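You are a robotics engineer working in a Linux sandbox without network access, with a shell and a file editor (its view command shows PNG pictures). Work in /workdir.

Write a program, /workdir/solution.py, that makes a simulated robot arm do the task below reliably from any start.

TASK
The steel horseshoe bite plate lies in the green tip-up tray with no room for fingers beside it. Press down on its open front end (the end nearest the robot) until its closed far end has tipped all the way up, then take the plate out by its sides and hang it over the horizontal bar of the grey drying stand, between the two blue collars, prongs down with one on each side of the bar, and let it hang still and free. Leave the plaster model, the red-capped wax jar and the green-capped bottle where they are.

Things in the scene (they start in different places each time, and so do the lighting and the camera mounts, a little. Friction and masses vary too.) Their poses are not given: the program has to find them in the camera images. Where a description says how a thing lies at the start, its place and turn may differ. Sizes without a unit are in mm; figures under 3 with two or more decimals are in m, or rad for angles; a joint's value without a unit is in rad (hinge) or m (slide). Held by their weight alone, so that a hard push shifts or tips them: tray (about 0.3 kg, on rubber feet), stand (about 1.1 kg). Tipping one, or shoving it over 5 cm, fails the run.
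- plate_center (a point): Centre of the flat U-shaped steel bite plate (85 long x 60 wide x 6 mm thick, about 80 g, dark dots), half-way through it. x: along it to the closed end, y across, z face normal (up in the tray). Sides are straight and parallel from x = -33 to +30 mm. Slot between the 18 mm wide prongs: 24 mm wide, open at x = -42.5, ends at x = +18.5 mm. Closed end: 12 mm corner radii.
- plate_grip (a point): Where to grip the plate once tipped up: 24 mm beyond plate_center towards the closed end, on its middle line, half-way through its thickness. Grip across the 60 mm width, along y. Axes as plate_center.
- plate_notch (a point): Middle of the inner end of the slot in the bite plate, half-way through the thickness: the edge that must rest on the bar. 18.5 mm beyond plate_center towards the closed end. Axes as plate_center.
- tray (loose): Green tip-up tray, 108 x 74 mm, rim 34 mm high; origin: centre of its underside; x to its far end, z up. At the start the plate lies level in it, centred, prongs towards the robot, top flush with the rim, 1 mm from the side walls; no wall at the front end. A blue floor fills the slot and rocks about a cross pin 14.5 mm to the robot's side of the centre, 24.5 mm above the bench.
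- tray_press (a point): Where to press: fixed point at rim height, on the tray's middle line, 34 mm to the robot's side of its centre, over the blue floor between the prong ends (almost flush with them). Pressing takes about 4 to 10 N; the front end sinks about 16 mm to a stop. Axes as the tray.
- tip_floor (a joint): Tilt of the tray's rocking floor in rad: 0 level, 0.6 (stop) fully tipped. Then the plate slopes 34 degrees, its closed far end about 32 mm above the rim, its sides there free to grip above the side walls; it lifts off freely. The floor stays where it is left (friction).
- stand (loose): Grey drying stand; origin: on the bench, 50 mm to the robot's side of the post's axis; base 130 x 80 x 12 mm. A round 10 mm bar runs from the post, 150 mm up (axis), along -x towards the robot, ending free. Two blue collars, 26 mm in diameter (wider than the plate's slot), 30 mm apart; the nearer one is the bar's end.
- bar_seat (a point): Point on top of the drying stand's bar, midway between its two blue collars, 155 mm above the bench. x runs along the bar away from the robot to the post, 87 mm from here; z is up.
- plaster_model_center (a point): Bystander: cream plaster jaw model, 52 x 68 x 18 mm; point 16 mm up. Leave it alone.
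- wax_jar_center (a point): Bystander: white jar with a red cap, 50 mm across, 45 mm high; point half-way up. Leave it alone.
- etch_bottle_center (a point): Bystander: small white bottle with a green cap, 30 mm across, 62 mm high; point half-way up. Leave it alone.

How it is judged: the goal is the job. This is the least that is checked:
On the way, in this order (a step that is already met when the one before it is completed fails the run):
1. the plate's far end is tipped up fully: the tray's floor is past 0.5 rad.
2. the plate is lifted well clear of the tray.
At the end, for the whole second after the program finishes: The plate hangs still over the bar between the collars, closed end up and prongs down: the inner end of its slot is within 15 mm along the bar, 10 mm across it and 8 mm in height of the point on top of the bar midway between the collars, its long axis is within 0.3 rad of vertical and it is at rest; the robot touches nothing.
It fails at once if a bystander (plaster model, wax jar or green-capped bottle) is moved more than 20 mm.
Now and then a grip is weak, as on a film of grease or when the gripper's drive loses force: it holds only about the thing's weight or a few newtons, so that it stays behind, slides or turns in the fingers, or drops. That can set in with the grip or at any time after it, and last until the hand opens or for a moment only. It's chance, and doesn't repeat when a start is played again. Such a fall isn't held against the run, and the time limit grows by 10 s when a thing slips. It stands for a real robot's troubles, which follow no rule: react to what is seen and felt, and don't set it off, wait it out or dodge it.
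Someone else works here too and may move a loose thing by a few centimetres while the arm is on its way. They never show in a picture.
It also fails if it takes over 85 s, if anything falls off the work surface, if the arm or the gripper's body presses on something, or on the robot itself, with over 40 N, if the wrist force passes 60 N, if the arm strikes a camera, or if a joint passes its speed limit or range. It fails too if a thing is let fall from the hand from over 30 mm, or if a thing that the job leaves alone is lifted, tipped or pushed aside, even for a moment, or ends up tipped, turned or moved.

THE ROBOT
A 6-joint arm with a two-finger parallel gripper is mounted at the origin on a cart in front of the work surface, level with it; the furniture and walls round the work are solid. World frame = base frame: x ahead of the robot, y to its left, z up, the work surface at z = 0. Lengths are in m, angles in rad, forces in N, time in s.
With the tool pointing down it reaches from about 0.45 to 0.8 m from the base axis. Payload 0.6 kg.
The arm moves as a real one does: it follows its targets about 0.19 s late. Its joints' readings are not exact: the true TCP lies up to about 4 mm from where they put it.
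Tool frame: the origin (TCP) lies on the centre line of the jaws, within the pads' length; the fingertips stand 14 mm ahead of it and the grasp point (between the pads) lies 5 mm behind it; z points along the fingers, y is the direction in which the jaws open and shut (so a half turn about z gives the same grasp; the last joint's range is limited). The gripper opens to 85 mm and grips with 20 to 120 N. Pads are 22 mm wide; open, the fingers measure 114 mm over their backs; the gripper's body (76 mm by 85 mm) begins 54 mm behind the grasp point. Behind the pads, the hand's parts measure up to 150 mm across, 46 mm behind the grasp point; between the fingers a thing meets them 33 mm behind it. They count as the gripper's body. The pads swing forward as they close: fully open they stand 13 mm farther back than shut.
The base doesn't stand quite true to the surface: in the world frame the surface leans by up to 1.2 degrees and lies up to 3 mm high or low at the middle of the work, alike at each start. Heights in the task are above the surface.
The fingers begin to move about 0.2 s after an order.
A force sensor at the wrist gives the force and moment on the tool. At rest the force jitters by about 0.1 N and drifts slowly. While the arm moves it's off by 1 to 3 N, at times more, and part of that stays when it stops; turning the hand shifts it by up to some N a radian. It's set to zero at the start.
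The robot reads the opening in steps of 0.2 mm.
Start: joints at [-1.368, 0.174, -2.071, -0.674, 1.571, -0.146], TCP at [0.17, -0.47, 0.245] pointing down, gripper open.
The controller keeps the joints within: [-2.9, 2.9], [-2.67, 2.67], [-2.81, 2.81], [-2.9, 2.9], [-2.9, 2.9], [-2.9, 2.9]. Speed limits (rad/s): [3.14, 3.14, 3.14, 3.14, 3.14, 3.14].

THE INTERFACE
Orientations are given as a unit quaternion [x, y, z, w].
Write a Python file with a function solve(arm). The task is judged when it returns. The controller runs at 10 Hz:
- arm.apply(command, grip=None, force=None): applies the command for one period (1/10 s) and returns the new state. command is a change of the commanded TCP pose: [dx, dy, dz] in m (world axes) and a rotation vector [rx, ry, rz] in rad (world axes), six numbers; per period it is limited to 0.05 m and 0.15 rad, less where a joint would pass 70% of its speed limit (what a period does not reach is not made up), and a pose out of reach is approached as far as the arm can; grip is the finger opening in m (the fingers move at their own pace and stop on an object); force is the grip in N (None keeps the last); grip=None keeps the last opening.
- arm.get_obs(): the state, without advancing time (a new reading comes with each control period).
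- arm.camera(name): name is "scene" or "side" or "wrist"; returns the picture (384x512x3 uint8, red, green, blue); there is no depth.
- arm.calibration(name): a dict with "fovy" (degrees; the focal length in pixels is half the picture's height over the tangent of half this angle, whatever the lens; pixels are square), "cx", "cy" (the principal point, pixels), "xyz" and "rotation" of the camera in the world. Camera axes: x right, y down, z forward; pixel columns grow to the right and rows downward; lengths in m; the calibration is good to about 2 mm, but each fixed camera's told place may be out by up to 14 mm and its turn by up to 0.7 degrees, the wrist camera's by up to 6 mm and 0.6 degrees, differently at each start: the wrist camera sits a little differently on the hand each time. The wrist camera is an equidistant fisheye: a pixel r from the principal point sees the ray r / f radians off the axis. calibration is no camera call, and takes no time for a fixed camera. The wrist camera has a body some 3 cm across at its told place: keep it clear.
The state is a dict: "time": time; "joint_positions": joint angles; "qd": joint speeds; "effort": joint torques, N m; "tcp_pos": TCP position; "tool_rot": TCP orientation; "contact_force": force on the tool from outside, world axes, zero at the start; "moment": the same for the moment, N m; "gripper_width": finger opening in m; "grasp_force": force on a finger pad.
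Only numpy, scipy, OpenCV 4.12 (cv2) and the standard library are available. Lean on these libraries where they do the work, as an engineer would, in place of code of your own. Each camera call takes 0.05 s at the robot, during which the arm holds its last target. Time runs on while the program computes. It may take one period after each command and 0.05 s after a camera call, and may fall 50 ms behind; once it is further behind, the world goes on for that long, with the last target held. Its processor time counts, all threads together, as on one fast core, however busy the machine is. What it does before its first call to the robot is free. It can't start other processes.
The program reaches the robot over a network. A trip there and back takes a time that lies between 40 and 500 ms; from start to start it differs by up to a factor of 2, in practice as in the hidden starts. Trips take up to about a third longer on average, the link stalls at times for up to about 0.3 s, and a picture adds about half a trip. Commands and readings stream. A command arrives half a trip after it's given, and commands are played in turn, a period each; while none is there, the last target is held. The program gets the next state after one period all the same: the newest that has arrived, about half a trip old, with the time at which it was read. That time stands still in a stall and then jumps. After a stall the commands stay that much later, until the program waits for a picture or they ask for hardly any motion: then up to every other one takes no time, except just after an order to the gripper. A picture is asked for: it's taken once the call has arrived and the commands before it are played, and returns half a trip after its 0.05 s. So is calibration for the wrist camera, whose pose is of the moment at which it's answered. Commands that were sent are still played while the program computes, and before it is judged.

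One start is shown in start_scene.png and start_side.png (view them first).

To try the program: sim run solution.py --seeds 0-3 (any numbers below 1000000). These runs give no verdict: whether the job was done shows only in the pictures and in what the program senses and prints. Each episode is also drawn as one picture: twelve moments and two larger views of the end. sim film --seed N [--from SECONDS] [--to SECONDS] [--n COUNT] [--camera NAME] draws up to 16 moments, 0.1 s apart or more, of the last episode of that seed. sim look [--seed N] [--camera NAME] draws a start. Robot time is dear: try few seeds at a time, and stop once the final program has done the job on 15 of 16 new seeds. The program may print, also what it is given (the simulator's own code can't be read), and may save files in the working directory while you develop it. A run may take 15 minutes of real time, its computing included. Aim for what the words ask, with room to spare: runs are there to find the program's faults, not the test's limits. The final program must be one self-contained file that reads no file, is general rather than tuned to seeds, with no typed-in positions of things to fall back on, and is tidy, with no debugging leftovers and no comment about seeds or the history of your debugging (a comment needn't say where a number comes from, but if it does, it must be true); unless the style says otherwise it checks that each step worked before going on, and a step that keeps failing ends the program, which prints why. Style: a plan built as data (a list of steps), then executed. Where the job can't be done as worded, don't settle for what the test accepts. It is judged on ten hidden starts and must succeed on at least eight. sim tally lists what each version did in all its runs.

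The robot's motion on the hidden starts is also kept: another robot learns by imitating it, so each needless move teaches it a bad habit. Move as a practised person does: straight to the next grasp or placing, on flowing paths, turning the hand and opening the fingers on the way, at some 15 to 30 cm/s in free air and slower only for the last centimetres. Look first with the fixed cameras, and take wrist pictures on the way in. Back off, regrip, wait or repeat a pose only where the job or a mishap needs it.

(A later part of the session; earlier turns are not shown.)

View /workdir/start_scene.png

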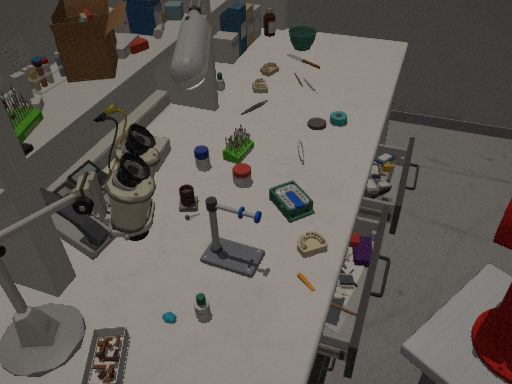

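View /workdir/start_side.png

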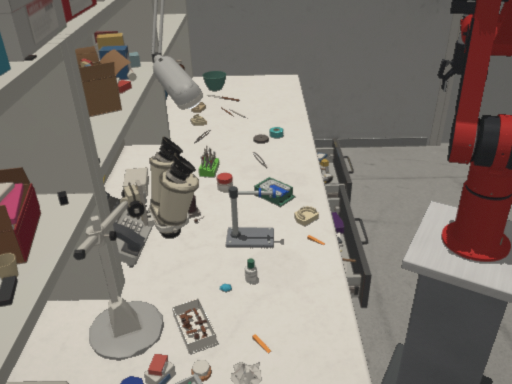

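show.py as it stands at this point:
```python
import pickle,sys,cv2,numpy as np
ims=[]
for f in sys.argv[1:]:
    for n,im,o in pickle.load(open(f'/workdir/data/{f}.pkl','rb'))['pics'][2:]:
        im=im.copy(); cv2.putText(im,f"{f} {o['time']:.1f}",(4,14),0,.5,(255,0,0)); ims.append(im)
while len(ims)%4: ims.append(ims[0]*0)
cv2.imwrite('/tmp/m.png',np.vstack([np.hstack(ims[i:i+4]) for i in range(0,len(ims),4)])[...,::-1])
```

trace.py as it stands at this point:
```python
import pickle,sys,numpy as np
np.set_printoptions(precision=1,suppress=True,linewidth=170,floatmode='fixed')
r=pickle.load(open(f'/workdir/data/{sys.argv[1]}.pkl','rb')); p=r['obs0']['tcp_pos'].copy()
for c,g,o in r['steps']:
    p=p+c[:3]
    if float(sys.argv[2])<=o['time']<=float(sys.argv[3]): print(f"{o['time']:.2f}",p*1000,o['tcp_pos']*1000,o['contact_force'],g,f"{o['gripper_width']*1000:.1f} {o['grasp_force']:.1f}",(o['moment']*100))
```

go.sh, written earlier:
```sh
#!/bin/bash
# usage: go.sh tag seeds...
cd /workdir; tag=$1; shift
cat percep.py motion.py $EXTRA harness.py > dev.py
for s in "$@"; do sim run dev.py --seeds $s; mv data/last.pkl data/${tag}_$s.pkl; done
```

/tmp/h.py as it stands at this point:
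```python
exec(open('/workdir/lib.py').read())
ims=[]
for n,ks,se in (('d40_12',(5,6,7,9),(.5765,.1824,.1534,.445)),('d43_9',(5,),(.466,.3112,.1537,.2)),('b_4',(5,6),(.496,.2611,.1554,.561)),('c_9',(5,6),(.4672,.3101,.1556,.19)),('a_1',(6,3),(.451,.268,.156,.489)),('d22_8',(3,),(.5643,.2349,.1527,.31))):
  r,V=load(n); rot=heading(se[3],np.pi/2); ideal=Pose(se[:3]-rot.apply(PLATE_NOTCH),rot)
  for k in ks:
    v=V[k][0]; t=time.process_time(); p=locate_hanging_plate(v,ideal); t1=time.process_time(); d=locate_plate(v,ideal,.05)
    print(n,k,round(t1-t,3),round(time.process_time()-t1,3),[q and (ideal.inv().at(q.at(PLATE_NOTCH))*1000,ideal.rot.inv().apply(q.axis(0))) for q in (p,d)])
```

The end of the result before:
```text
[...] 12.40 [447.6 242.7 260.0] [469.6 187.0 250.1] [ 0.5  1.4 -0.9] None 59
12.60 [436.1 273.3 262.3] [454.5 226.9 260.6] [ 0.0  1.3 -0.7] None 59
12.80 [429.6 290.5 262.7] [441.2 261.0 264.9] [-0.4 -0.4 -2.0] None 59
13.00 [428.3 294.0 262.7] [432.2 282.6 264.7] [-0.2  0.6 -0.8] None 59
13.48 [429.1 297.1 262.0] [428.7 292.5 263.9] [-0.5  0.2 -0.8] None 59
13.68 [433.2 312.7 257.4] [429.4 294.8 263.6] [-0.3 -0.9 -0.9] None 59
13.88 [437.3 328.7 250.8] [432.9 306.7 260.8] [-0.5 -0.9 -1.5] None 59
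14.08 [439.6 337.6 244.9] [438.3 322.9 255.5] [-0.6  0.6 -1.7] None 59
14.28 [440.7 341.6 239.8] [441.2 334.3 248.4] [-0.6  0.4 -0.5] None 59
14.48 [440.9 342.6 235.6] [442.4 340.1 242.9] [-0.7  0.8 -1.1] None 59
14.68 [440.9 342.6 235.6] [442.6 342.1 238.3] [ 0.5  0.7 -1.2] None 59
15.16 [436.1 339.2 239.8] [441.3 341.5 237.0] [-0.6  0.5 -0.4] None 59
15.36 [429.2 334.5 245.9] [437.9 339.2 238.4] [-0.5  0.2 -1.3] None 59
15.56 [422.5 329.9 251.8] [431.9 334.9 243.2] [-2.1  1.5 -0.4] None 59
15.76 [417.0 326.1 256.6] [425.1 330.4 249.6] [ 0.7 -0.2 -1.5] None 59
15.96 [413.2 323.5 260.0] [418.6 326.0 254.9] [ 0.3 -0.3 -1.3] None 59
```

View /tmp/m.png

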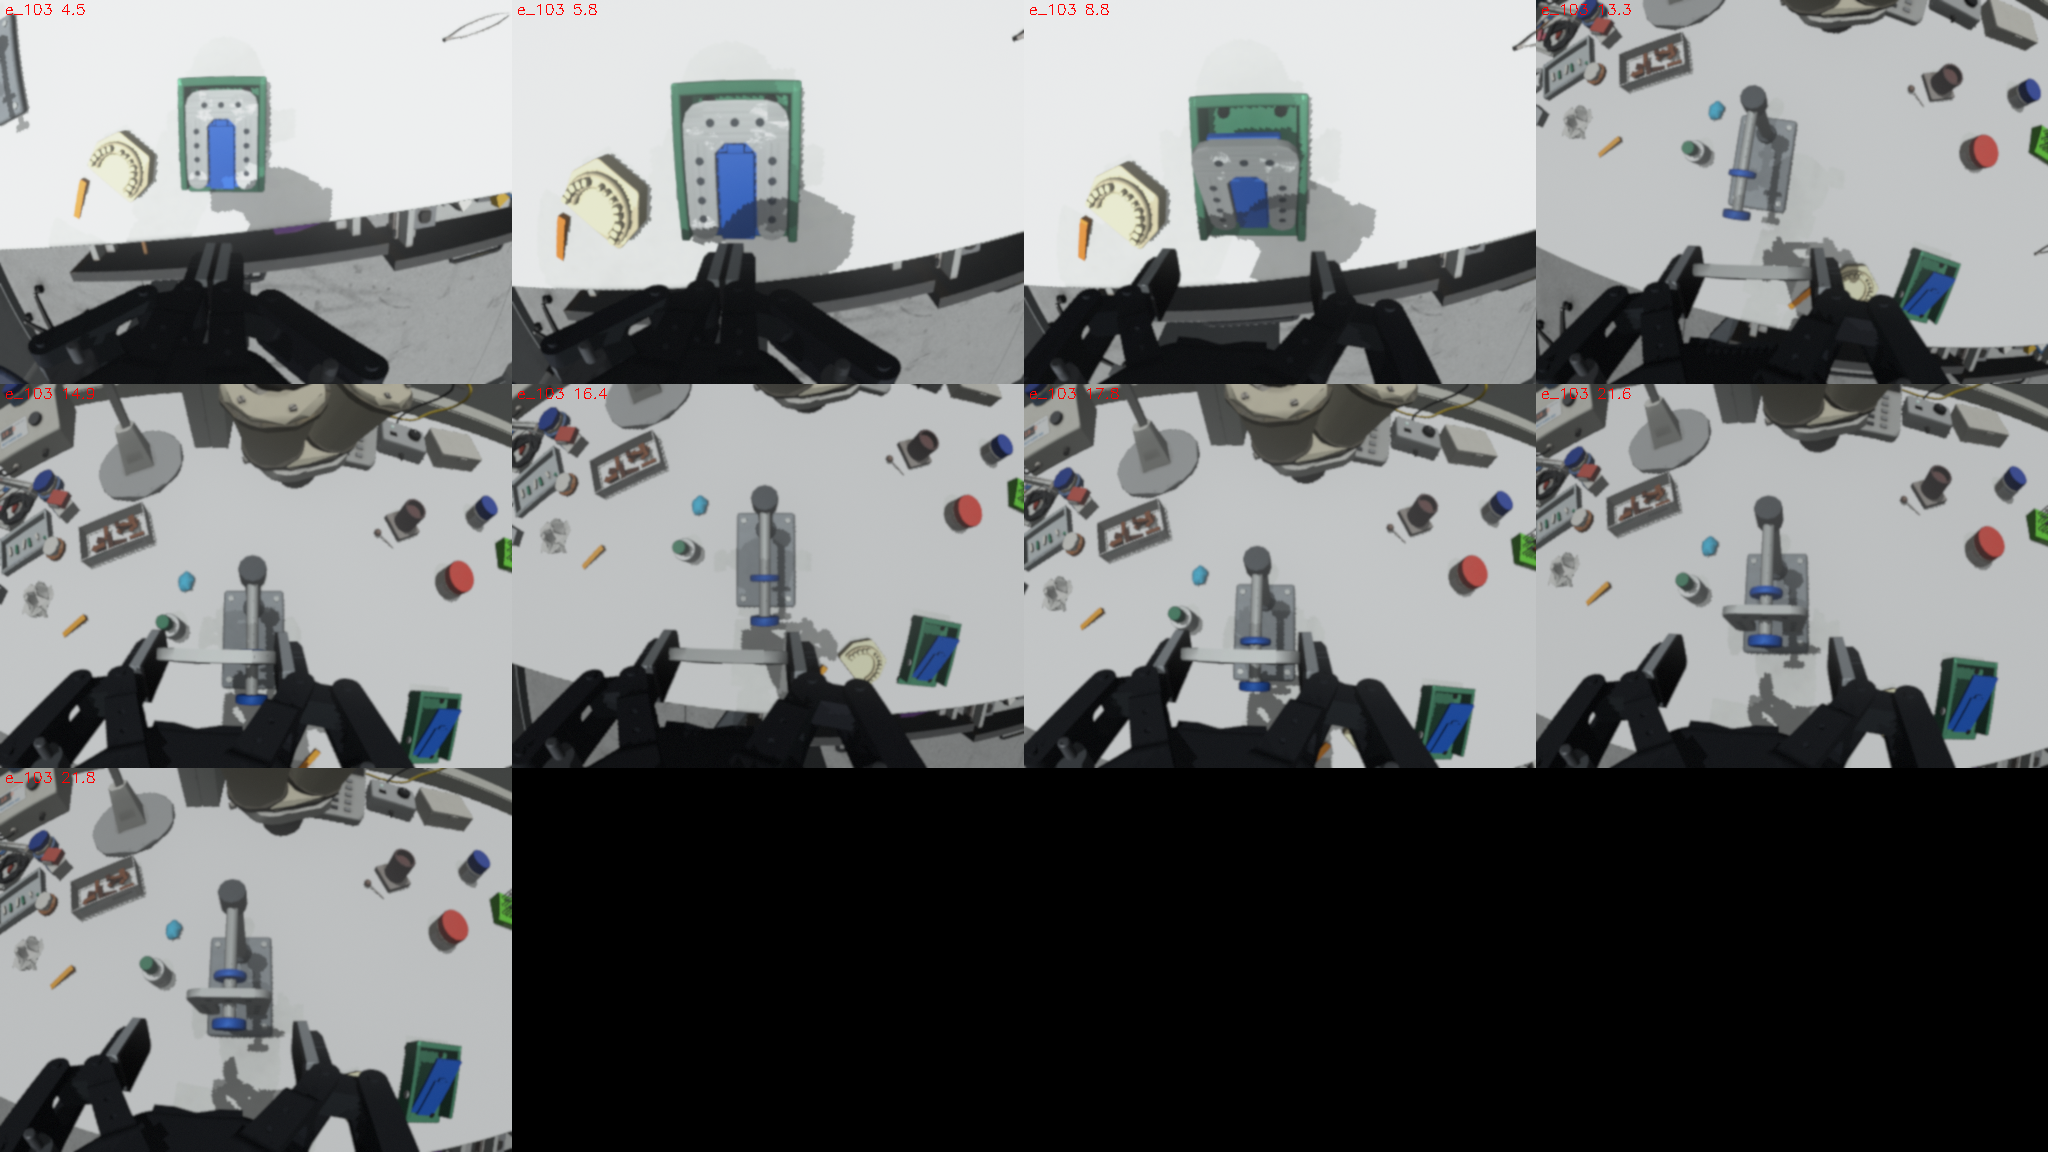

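```bash
cd /workdir; sim run solution.py --seeds 104-109 | grep -v drawn
```

```text
seed 104: ran (22.29 s, 0.17 s of it while the program computed)
  peaks (forces smoothed over 0.04 s; joint_speed as a share of its limit): {'wrist_N': 20.8, 'joint_speed': 0.39}
  printed:
    The plate hangs still: -1 mm along and -2 mm across the bar from the seat, 0.03 rad from upright.
seed 105: ran (27.74 s, 0.4 s of it while the program computed)
  peaks (forces smoothed over 0.04 s; joint_speed as a share of its limit): {'wrist_N': 23.6, 'joint_speed': 0.34}; upsets: ['stand was moved 29 mm at 15.7 s']
  printed:
    'lower' failed: the bar was not felt under the notch; going on from 'align'.
    The plate hangs still: 1 mm along and 0 mm across the bar from the seat, 0.03 rad from upright.
seed 106: ran (26.45 s, 0.47 s of it while the program computed)
  peaks (forces smoothed over 0.04 s; joint_speed as a share of its limit): {'wrist_N': 20.59, 'joint_speed': 0.39}
  printed:
    The plate has moved in the fingers; allowing for it.
    The plate has moved in the fingers; allowing for it.
    'align' failed: the collars were not seen; going on from 'step back'.
    The plate has moved in the fingers; allowing for it.
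    'step back' failed: the collars were not seen; going on from 'step back'.
    The plate has moved in the fingers; allowing for it.
    The plate hangs still: -1 mm along and -1 mm across the bar from the seat, 0.04 rad from upright.
seed 107: ran (19.41 s, 0.11 s of it while the program computed)
  peaks (forces smoothed over 0.04 s; joint_speed as a share of its limit): {'wrist_N': 28.1, 'joint_speed': 0.4}
  printed:
    The plate hangs still: -1 mm along and -1 mm across the bar from the seat, 0.03 rad from upright.
seed 108: ran (24.9 s, 0.4 s of it while the program computed)
  peaks (forces smoothed over 0.04 s; joint_speed as a share of its limit): {'wrist_N': 23.63, 'joint_speed': 0.41}; upsets: ['stand was moved 27 mm at 14.5 s']
  printed:
    'align' failed: the collars were not seen; going on from 'step back'.
    The plate hangs still: 0 mm along and -1 mm across the bar from the seat, 0.03 rad from upright.
seed 109: ran (20.98 s, 0.16 s of it while the program computed)
  peaks (forces smoothed over 0.04 s; joint_speed as a share of its limit): {'wrist_N': 18.85, 'joint_speed': 0.37}
  printed:
    The plate hangs still: -1 mm along and 0 mm across the bar from the seat, 0.00 rad from upright.
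6 run
```

```bash
cd /workdir; sim film --seed 106 --from 10.5 --to 22 --n 16 --camera wrist; ./go.sh e 105 106 | grep -E "seed|peaks|>|fail|seat|inhand|slide|change|mount"; python3 show.py e_106; python3 trace.py e_105 14.8 21 | cut -c1-80
```

View /tmp/m.png

```text
picture: /workdir/pics/part_1_106.png
seed 105: ran (27.77 s, 0.43 s of it while the program computed)
  peaks (forces smoothed over 0.04 s; joint_speed as a share of its limit): {'wrist_N': 23.6, 'joint_speed': 0.34}; upsets: ['stand was moved 29 mm at 15.7 s']
    DBG > survey 0.0
    DBG > approach 0.0
    DBG mount [-0.6092 -3.6629  0.2154] [-0.002   0.0003  0.0115] 0.8958333333333334
    DBG > aim 4.3
    DBG > tip 5.6
    DBG > grasp 8.9
    DBG > carry 10.7
    DBG inhand [-0.002 -0.    -0.001] 0.0299999999999999 141.39629278727557 141.39629278727557
    DBG slide -0.0003661004379469998
    DBG seat (array([0.5835, 0.2888, 0.1509]), np.float64(0.5983466704347842))
    DBG > align 13.4
    DBG inhand [-0.002 -0.    -0.001] 0.0299999999999999 132.5588055830289 132.5588055830289
    DBG slide -0.00033948909530133253
    DBG seat (array([0.5836, 0.2878, 0.1525]), np.float64(0.5904936946690063))
    DBG > lower 15.0
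    DBG seat z [0.5843 0.2882 0.1573] False [0.5838 0.288  0.1485]
    DBG inhand [ 0.001  0.    -0.002] 0.07999999999999996 132.26603112090527 131.01531114511812
    DBG slide -0.0003680702558380622
    DBG seat (array([0.6057, 0.307 , 0.1518]), np.float64(0.591264312916318))
    'lower' failed: the bar was not felt under the notch; going on from 'align'.
    DBG > align 19.8
    DBG inhand [-0.002 -0.    -0.001] 0.0299999999999999 129.9301259100157 129.9301259100157
    DBG slide -0.00041862347199268996
    DBG seat (array([0.6065, 0.3071, 0.1518]), np.float64(0.5900215545915181))
    DBG > lower 20.8
    DBG seat z [0.6072 0.3076 0.1566] True [0.6078 0.308  0.1575]
    DBG > release 24.4
    DBG > verify 25.8
    The plate hangs still: 0 mm along and 1 mm across the bar from the seat, 0.03 rad from upright.
seed 105 drawn, picture: /workdir/pics/film_40_105.png
seed 106: ran (24.48 s, 0.28 s of it while the program computed)
  peaks (forces smoothed over 0.04 s; joint_speed as a share of its limit): {'wrist_N': 20.59, 'joint_speed': 0.39}
    DBG > survey 0.0
    DBG > approach 0.0
    DBG mount [-0.0671 -0.9405  1.152 ] [-0.0082  0.0014 -0.0015] 0.8958333333333334
    DBG > aim 4.5
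    DBG > tip 5.8
    DBG > grasp 8.9
    DBG > carry 10.7
    DBG inhand [ 0.001  -0.     -0.0005] 0.04999999999999989 119.76423147453998 116.6252960329028
    DBG slide -0.008773497074138716
    DBG change [-0.0088  0.      0.    ] 0.0
    DBG seat None
    DBG > align 13.1
    DBG inhand [ 0.007 -0.    -0.001] 0.04999999999999989 109.61620578265419 95.80736861144766
    DBG slide -0.008271106658688453
    DBG change [-0.0083 -0.      0.    ] 0.0
    DBG seat None
    'align' failed: the collars were not seen; going on from 'step back'.
    DBG > step back 14.6
    DBG inhand [ 0.003 -0.    -0.001] 0.030000000000000113 120.78492722254558 120.45966259021938
    DBG slide 0.001634052712924279
    DBG seat (array([0.5688, 0.1662, 0.1544]), np.float64(0.18054096841875797))
    DBG > align 16.0
    DBG inhand [ 0.007   0.     -0.0005] 0.030000000000000113 89.31877487390204 76.61302816800512
    DBG slide 0.008088457217965991
    DBG change [ 0.0081  0.     -0.    ] 0.0
    DBG seat (array([0.5689, 0.1666, 0.1539]), np.float64(0.18983772475744004))
    DBG > lower 17.5
    DBG seat z [0.5696 0.1667 0.1678] True [0.5696 0.1668 0.1618]
    DBG > release 21.2
    DBG > verify 22.6
    The plate hangs still: 0 mm along and 0 mm across the bar from the seat, 0.00 rad from upright.
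seed 106 drawn, picture: /workdir/pics/film_41_106.png
14.81 [584.0 291.3 232.7] [585.4 290.1 235.7] [-0.6 -0.1 -0.9] None 59.2 26.6 [-
15.23 [583.8 290.4 230.4] [584.4 290.4 234.2] [-0.5 -0.5 -1.1] None 59.2 26.6 [-
15.33 [583.6 289.5 223.3] [584.3 290.4 234.1] [-0.6 -0.6 -0.8] None 59.2 26.6 [-
15.43 [583.5 289.3 212.2] [584.1 290.3 233.1] [-0.6 -0.6 -0.8] None 59.2 26.6 [-
15.53 [583.5 289.2 200.8] [584.0 289.7 229.0] [-1.1 -0.8  0.5] None 59.2 26.6 [-
15.63 [583.5 289.1 189.5] [584.0 289.0 220.5] [-0.1  0.0 -1.7] None 59.2 26.6 [-
15.73 [583.5 289.1 178.2] [583.5 288.4 209.3] [-2.6 -0.7 -1.1] None 59.2 26.6 [-
15.83 [583.5 289.1 168.5] [583.4 288.2 198.1] [-1.0 -1.5 -1.0] None 59.2 26.6 [-
15.93 [583.5 289.1 162.2] [583.4 288.1 187.0] [-0.3 -0.3 -2.4] None 59.2 26.6 [-
16.03 [583.5 289.1 159.3] [583.4 288.0 176.4] [-0.3 -1.0 -1.6] None 59.2 26.6 [-
16.13 [583.5 289.1 159.1] [583.4 288.0 168.3] [-0.7 -0.2 -1.6] None 59.2 26.6 [-
16.23 [583.5 289.1 159.0] [583.6 288.0 163.5] [-1.5 -0.8 -1.4] None 59.2 26.6 [-
16.33 [583.5 289.1 158.8] [583.7 288.0 161.5] [-0.7 -0.5 -1.4] None 59.2 26.6 [-
16.43 [583.5 289.1 157.3] [583.9 288.1 161.0] [-0.9 -0.5 -0.7] None 59.2 26.6 [-
16.53 [583.5 289.1 156.7] [583.9 288.1 160.7] [-0.4 -0.2 -0.8] None 59.2 26.6 [-
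16.63 [583.5 289.1 156.4] [583.9 288.1 159.8] [-0.9 -0.5 -1.7] None 59.2 26.6 [-
16.73 [583.5 289.1 155.5] [583.8 288.1 158.6] [-0.4  0.1 -1.1] None 59.2 26.6 [-
16.83 [583.5 289.1 154.3] [583.8 288.1 158.0] [-0.4 -0.2 -0.9] None 59.2 26.6 [-
16.93 [583.5 289.1 153.7] [583.8 288.1 157.3] [-0.6 -0.5 -0.7] None 59.2 26.6 [-
17.03 [583.5 289.1 153.0] [583.8 288.1 156.3] [-1.0 -0.3 -0.7] None 59.2 26.6 [-
17.13 [583.5 289.1 152.0] [583.8 288.0 155.4] [-0.8 -0.9 -1.0] None 59.2 26.6 [-
17.23 [583.5 289.1 151.1] [583.8 288.0 154.7] [-0.3 -0.7 -1.1] None 59.2 26.6 [-
17.33 [583.5 289.1 150.4] [583.8 288.0 153.9] [-0.4 -0.6 -1.5] None 59.2 26.6 [-
17.43 [583.5 289.1 149.6] [583.8 288.0 152.9] [-0.8 -0.4 -0.9] None 59.2 26.6 [-
17.53 [583.5 289.1 148.6] [583.8 288.0 152.1] [-0.7 -0.2 -0.9] None 59.2 26.6 [-
17.63 [583.5 289.1 147.8] [583.8 288.0 151.4] [-0.9 -0.2 -1.3] None 59.2 26.6 [-
17.73 [583.5 289.1 147.3] [583.8 288.0 150.5] [-0.8 -0.4 -0.8] None 59.2 26.6 [-
17.83 [583.5 289.1 147.3] [583.8 288.0 149.6] [-1.0 -0.4 -0.8] None 59.2 26.6 [-
17.93 [583.5 289.1 147.3] [583.8 288.0 148.9] [-0.5 -0.2 -1.0] None 59.2 26.6 [-
18.03 [583.5 289.1 147.3] [583.8 288.0 148.5] [-1.0 -0.4 -0.9] None 59.2 26.6 [-
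18.13 [583.5 289.1 147.3] [583.8 288.0 148.5] [-0.9 -0.8 -1.0] None 59.2 26.6 [-
18.23 [583.5 289.1 147.3] [583.8 288.0 148.5] [-0.9 -0.6 -1.1] None 59.2 26.6 [-
18.33 [583.5 289.1 147.3] [583.8 288.0 148.5] [-0.8 -0.7 -0.7] None 59.2 26.6 [-
18.43 [583.5 289.1 147.3] [583.8 288.0 148.4] [-1.1 -0.6 -1.3] None 59.2 26.6 [-
18.53 [583.5 289.1 147.3] [583.8 288.0 148.4] [-0.8 -0.6 -1.0] None 59.2 26.6 [-
18.93 [583.5 289.1 150.5] [583.8 288.0 148.4] [-0.9 -0.7 -0.9] None 59.2 26.6 [-
19.02 [583.5 289.2 158.6] [583.8 288.0 148.4] [-0.7 -0.7 -0.9] None 59.2 26.6 [-
19.12 [583.6 289.2 171.4] [583.9 288.0 149.4] [-0.8 -1.2 -2.1] None 59.2 26.6 [-
19.23 [583.7 289.2 185.7] [583.9 288.0 154.5] [-1.2 -1.1 -2.0] None 59.2 26.6 [-
19.32 [583.7 289.3 199.9] [584.0 288.0 164.2] [ 0.7 -0.8 -2.2] None 59.2 26.6 [-
19.43 [583.8 289.3 214.2] [584.3 288.1 177.0] [ 0.4 -2.1 -1.8] None 59.2 26.6 [-
19.52 [583.9 289.4 226.8] [584.4 288.1 190.6] [-1.5 -2.5 -2.5] None 59.2 26.6 [-
19.62 [583.9 289.4 236.1] [584.5 288.2 204.7] [-0.5 -1.5 -0.8] None 59.2 26.6 [-
19.73 [583.9 289.4 241.8] [584.5 288.2 218.3] [-1.0  0.5 -0.3] None 59.2 26.6 [-
19.82 [584.0 289.4 244.2] [584.5 288.2 229.8] [-0.5  0.6 -1.9] None 59.2 26.6 [-
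19.93 [586.0 291.2 244.5] [584.5 288.2 237.8] [-0.7 -0.2 -1.8] None 59.2 26.6 [-
20.02 [591.5 296.0 245.1] [584.3 288.1 242.1] [-0.9 -0.3 -1.2] None 59.2 26.6 [-
20.12 [599.4 302.8 244.1] [585.0 289.0 243.2] [-1.0 -0.6 -1.2] None 59.2 26.6 [-
20.23 [604.5 307.3 240.0] [588.6 292.0 245.2] [-0.7 -1.7  0.0] None 59.2 26.6 [-
20.32 [605.9 308.6 235.4] [594.6 297.2 245.9] [-0.0 -2.1 -1.0] None 59.2 26.6 [-
20.43 [606.0 308.6 233.5] [600.1 302.3 243.4] [ 0.5 -1.4 -0.1] None 59.2 26.6 [-
20.52 [606.0 308.6 233.5] [603.5 305.4 239.2] [-0.3  0.5 -1.3] None 59.2 26.6 [-
20.62 [606.0 308.6 233.5] [604.9 306.6 235.3] [-0.1 -0.8 -2.0] None 59.2 26.6 [-
```

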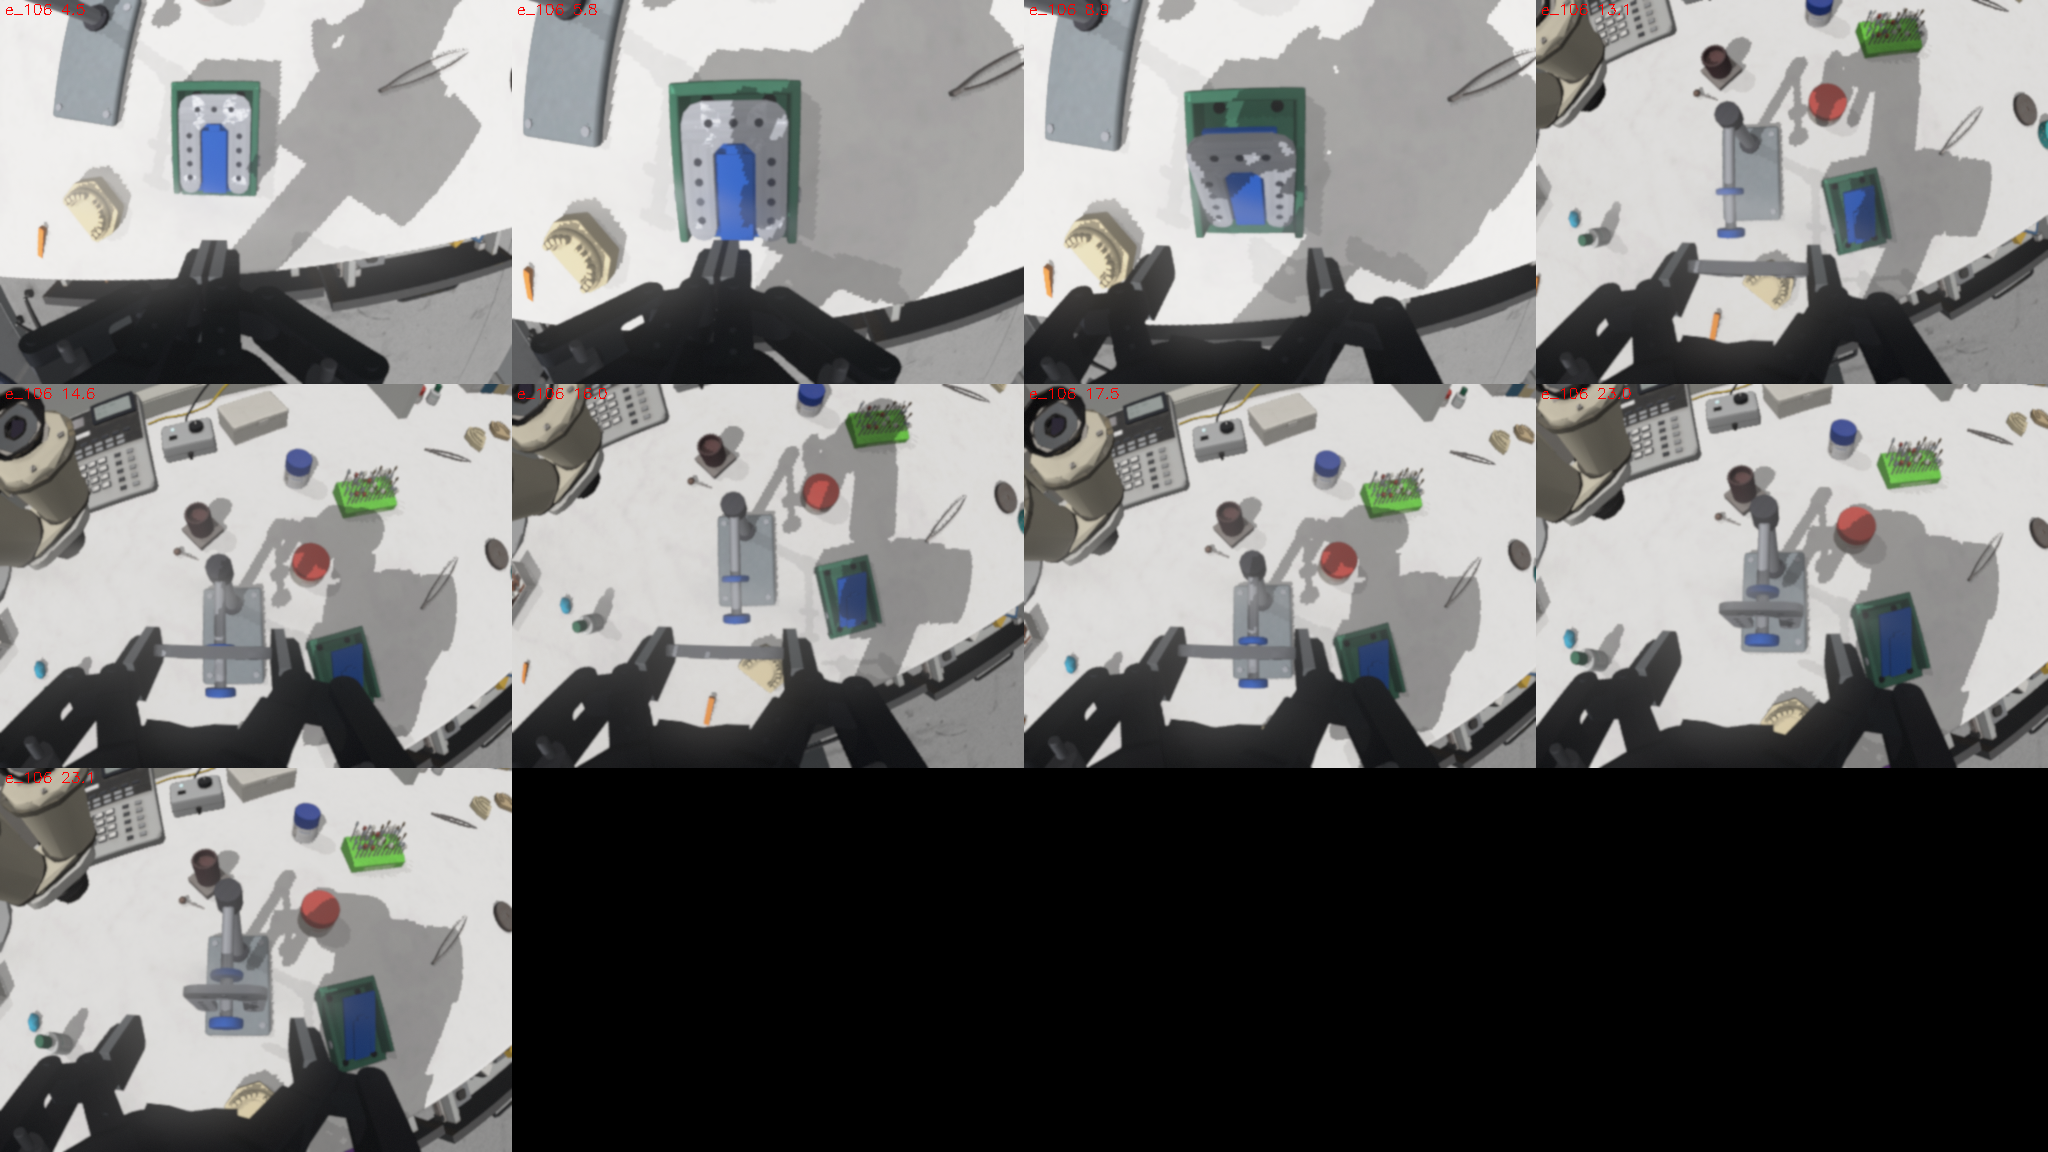

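```bash
cd /workdir; cat > /tmp/h.py <<'E'
exec(open('/workdir/lib.py').read())
r,V=load('e_106'); ims=[]
for k in (3,6):
    v=V[k][0]; ims.append(overlay(v,None,(135,180,160,140),6))
sheet(ims,2)
im=V[3][0].image
print(im[184:198,186].tolist(),im[226:238,195].tolist(), im[200,225],im[200,260])
for n,k in (('e_106',3),('e_106',6),('e_105',3),('b_4',3),('c_8',3),('a_2',3)):
    r,V=load(n); v=replace(V[k][0],pose=T(V[k][1]).inv()@V[k][0].pose)
    held=Pose(np.array([-.0149,0,.0188]),(hand_rot(0,-.35).inv()*heading(0,.582))); u=v.project(held.at([.0348,.02915,0])).round().astype(int)
    print(n,v.image[u[1],u[0]-10:u[0]+14].mean(1).astype(int))
E
python3 /tmp/h.py
```

View /tmp/m.png

```text
[[177, 177, 177], [175, 175, 176], [170, 171, 174], [154, 157, 167], [128, 137, 164], [114, 127, 171], [111, 127, 177], [114, 130, 182], [117, 133, 184], [122, 136, 181], [138, 147, 177], [163, 167, 180], [182, 183, 186], [188, 188, 189]] [[132, 133, 137], [128, 129, 134], [115, 119, 129], [100, 107, 133], [91, 106, 151], [89, 110, 167], [88, 111, 174], [88, 112, 176], [87, 111, 177], [86, 111, 177], [90, 113, 177], [120, 134, 182]] [152 157 162] [218 216 214]
e_106 [ 71  65  64  62  64  64  64  64  64  67  76  87  96 101 106 108 114 128 144 150 147 133 122 120]
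e_106 [ 75  68  65  64  65  64  64  64  65  65  66  66  74  85  93 100 105 108 110 112 112 114 114 117]
e_105 [ 51  29  15  11  11   5   6   6  10  24  56  89 108 118 124 129 134 139 141 144 145 149 152 156]
b_4 [ 61  45  36  34  31  33  32  32  35  49  75 102 117 128 135 142 147 150 152 154 156 158 161 163]
c_8 [ 29  17  10   7   8   6   8  10  18  48  86 113 125 131 138 147 153 159 162 162 160 158 162 168]
a_2 [ 59  35  21  14  11   8  11  22  54  92 118 132 138 144 149 153 155 157 159 161 162 166 171 174]
```

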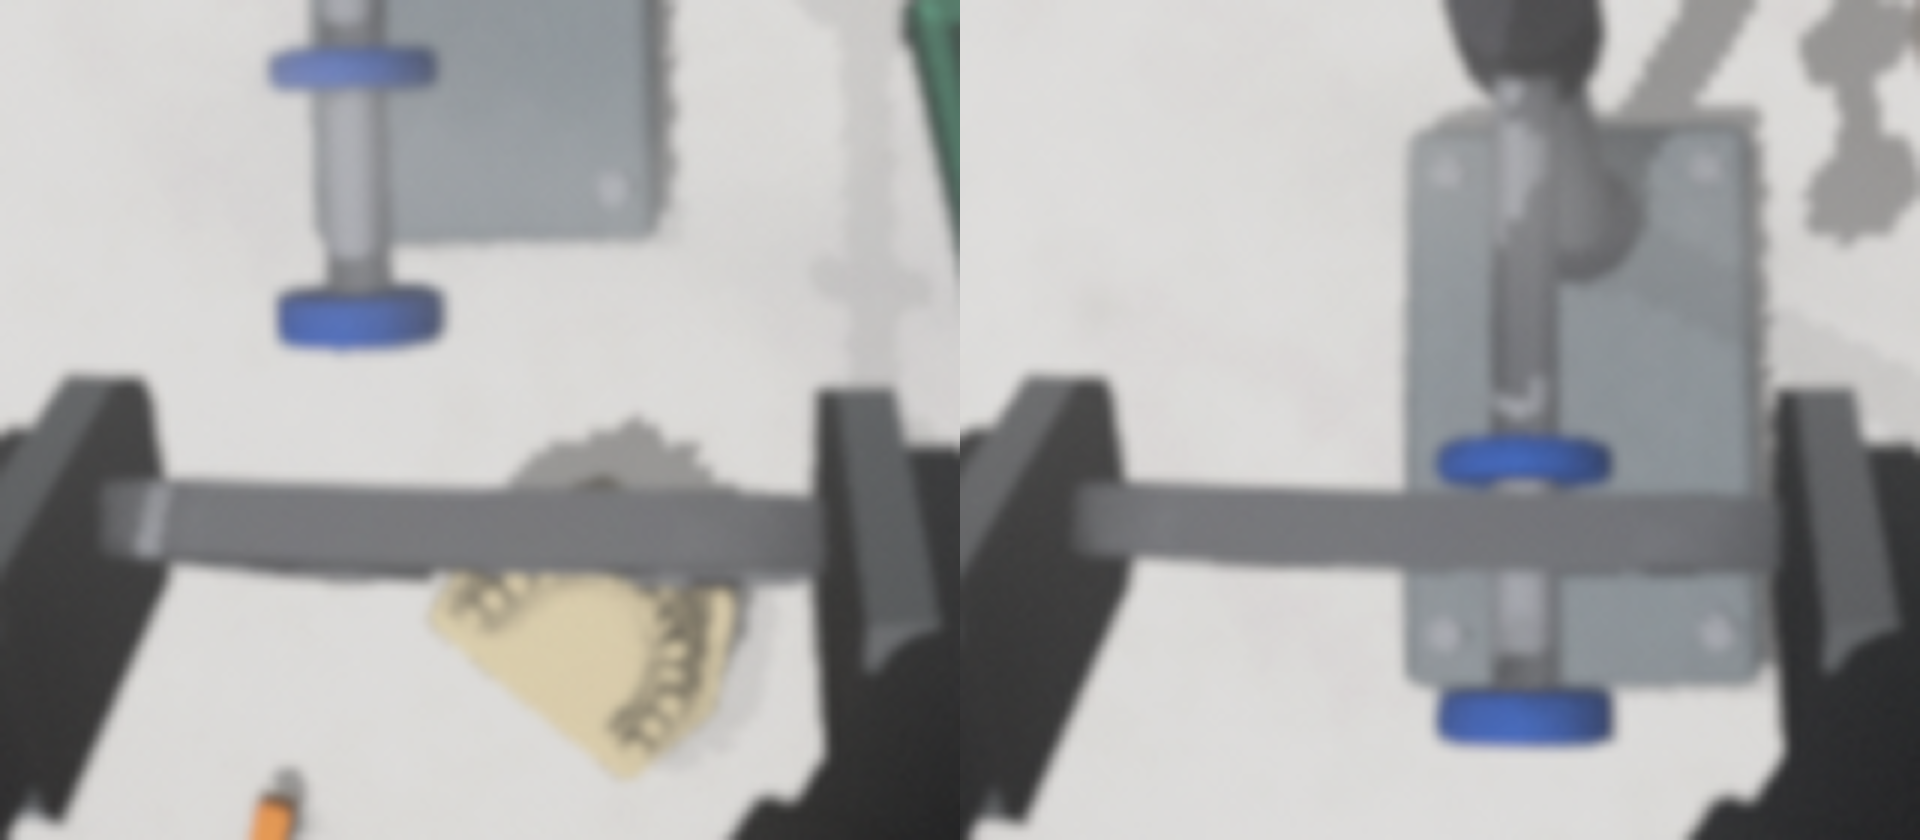

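```bash
cd /workdir; cat > /tmp/h.py <<'E'
exec(open('/workdir/lib.py').read())
r,V=load('e_106'); 
held=Pose(np.array([-.0149,0,.0188]),(hand_rot(0,-.35).inv()*heading(0,.582)))
for k in (3,4,5,6):
    v=replace(V[k][0],pose=T(V[k][1]).inv()@V[k][0].pose); u=v.project(held.at([.0348,.02915,0])).round().astype(int)
    print(k,v.image[u[1],u[0]-10:u[0]+14].mean(1).astype(int)); print('   ',v.image[u[1]-12:u[1]+14,u[0]+30].mean(1).astype(int))
print([(round(o['time'],1),round(o['grasp_force']),round(o['gripper_width']*1000,1)) for _,_,o in r['steps'] if 10.5<o['time']<21][::3])
E
python3 /tmp/h.py; sim tally | tail -15
```

```text
3 [ 71  65  64  62  64  64  64  64  64  67  76  87  96 101 106 108 114 128 144 150 147 133 122 120]
    [218 219 218 218 216 203 171 137 123 122 121 121 121 121 121 122 121 121 115 108 107 137 181 208 217 216]
4 [ 75  67  65  64  64  64  64  65  64  65  65  67  73  83  91 100 104 108 109 112 121 136 140 133]
    [219 219 219 219 218 213 192 151 124 120 119 119 119 118 119 119 119 118 121 136 171 202 213 214 214 215]
5 [ 71  63  63  63  62  62  63  63  63  63  63  66  71  81  88  93  99 104 109 118 135 147 150 143]
    [216 216 217 216 217 210 191 151 125 121 121 121 120 120 121 121 120 121 123 139 172 203 213 215 215 215]
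6 [ 75  68  65  64  65  64  64  64  65  65  66  66  74  85  93 100 105 108 110 112 112 114 114 117]
    [220 219 219 220 217 212 191 152 126 121 121 120 121 121 120 120 119 121 122 136 171 202 213 214 215 215]
[(10.5, 0, 64.2), (10.8, 27, 59.2), (11.1, 27, 59.2), (11.4, 27, 59.2), (11.7, 27, 59.2), (12.0, 27, 59.2), (12.3, 27, 59.2), (12.6, 27, 59.2), (12.9, 27, 59.2), (13.5, 27, 59.2), (13.8, 30, 59.1), (14.1, 30, 59.1), (14.4, 30, 59.1), (14.9, 30, 59.1), (15.2, 30, 59.1), (15.5, 30, 59.1), (15.8, 30, 59.1), (16.4, 30, 59.1), (16.7, 30, 59.1), (17.0, 30, 59.1), (17.3, 30, 59.1), (17.9, 30, 59.1), (18.2, 30, 59.1), (18.5, 30, 59.1), (18.8, 30, 59.1), (19.1, 30, 59.1), (19.4, 30, 59.1), (19.7, 30, 59.1), (20.0, 30, 59.1), (20.3, 30, 59.1), (20.6, 30, 59.1), (20.9, 30, 59.1)]
versions 1-7: 17 runs
version 8, dev.py: 1 runs, on seeds 7; peak wrist force 24 N, highest fall 0 mm, largest shift of a thing to be left alone 0 mm
version 9, dev.py: 1 runs, on seeds 8; peak wrist force 35 N, highest fall 152 mm, largest shift of a thing to be left alone 0 mm
version 10, dev.py: 1 runs, on seeds 9; peak wrist force 22 N, highest fall 54 mm, largest shift of a thing to be left alone 0 mm
version 11, dev.py: 1 runs, on seeds 10; peak wrist force 25 N, highest fall 63 mm, largest shift of a thing to be left alone 3 mm
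version 12, dev.py: 2 runs, on seeds 8-9; peak wrist force 22 N, highest fall 0 mm, largest shift of a thing to be left alone 0 mm
version 13, dev.py: 1 runs, on seeds 10; peak wrist force 32 N, highest fall 63 mm, largest shift of a thing to be left alone 3 mm
version 14, dev.py: 1 runs, on seeds 11; peak wrist force 29 N, highest fall 0 mm, largest shift of a thing to be left alone 0 mm
version 15, dev.py: 1 runs, on seeds 9; peak wrist force 22 N, highest fall 50 mm, largest shift of a thing to be left alone 0 mm
version 16, dev.py: 1 runs, on seeds 12; peak wrist force 26 N, highest fall 59 mm, largest shift of a thing to be left alone 0 mm
version 17, dev.py: 1 runs, on seeds 12; peak wrist force 26 N, highest fall 56 mm, largest shift of a thing to be left alone 0 mm
version 18, solution.py as it stands: 10 runs, on seeds 100-109; peak wrist force 28 N, highest fall 0 mm, largest shift of a thing to be left alone 0 mm
version 19, dev.py: 3 runs, on seeds 103,105-106; peak wrist force 27 N, highest fall 0 mm, largest shift of a thing to be left alone 0 mm
```

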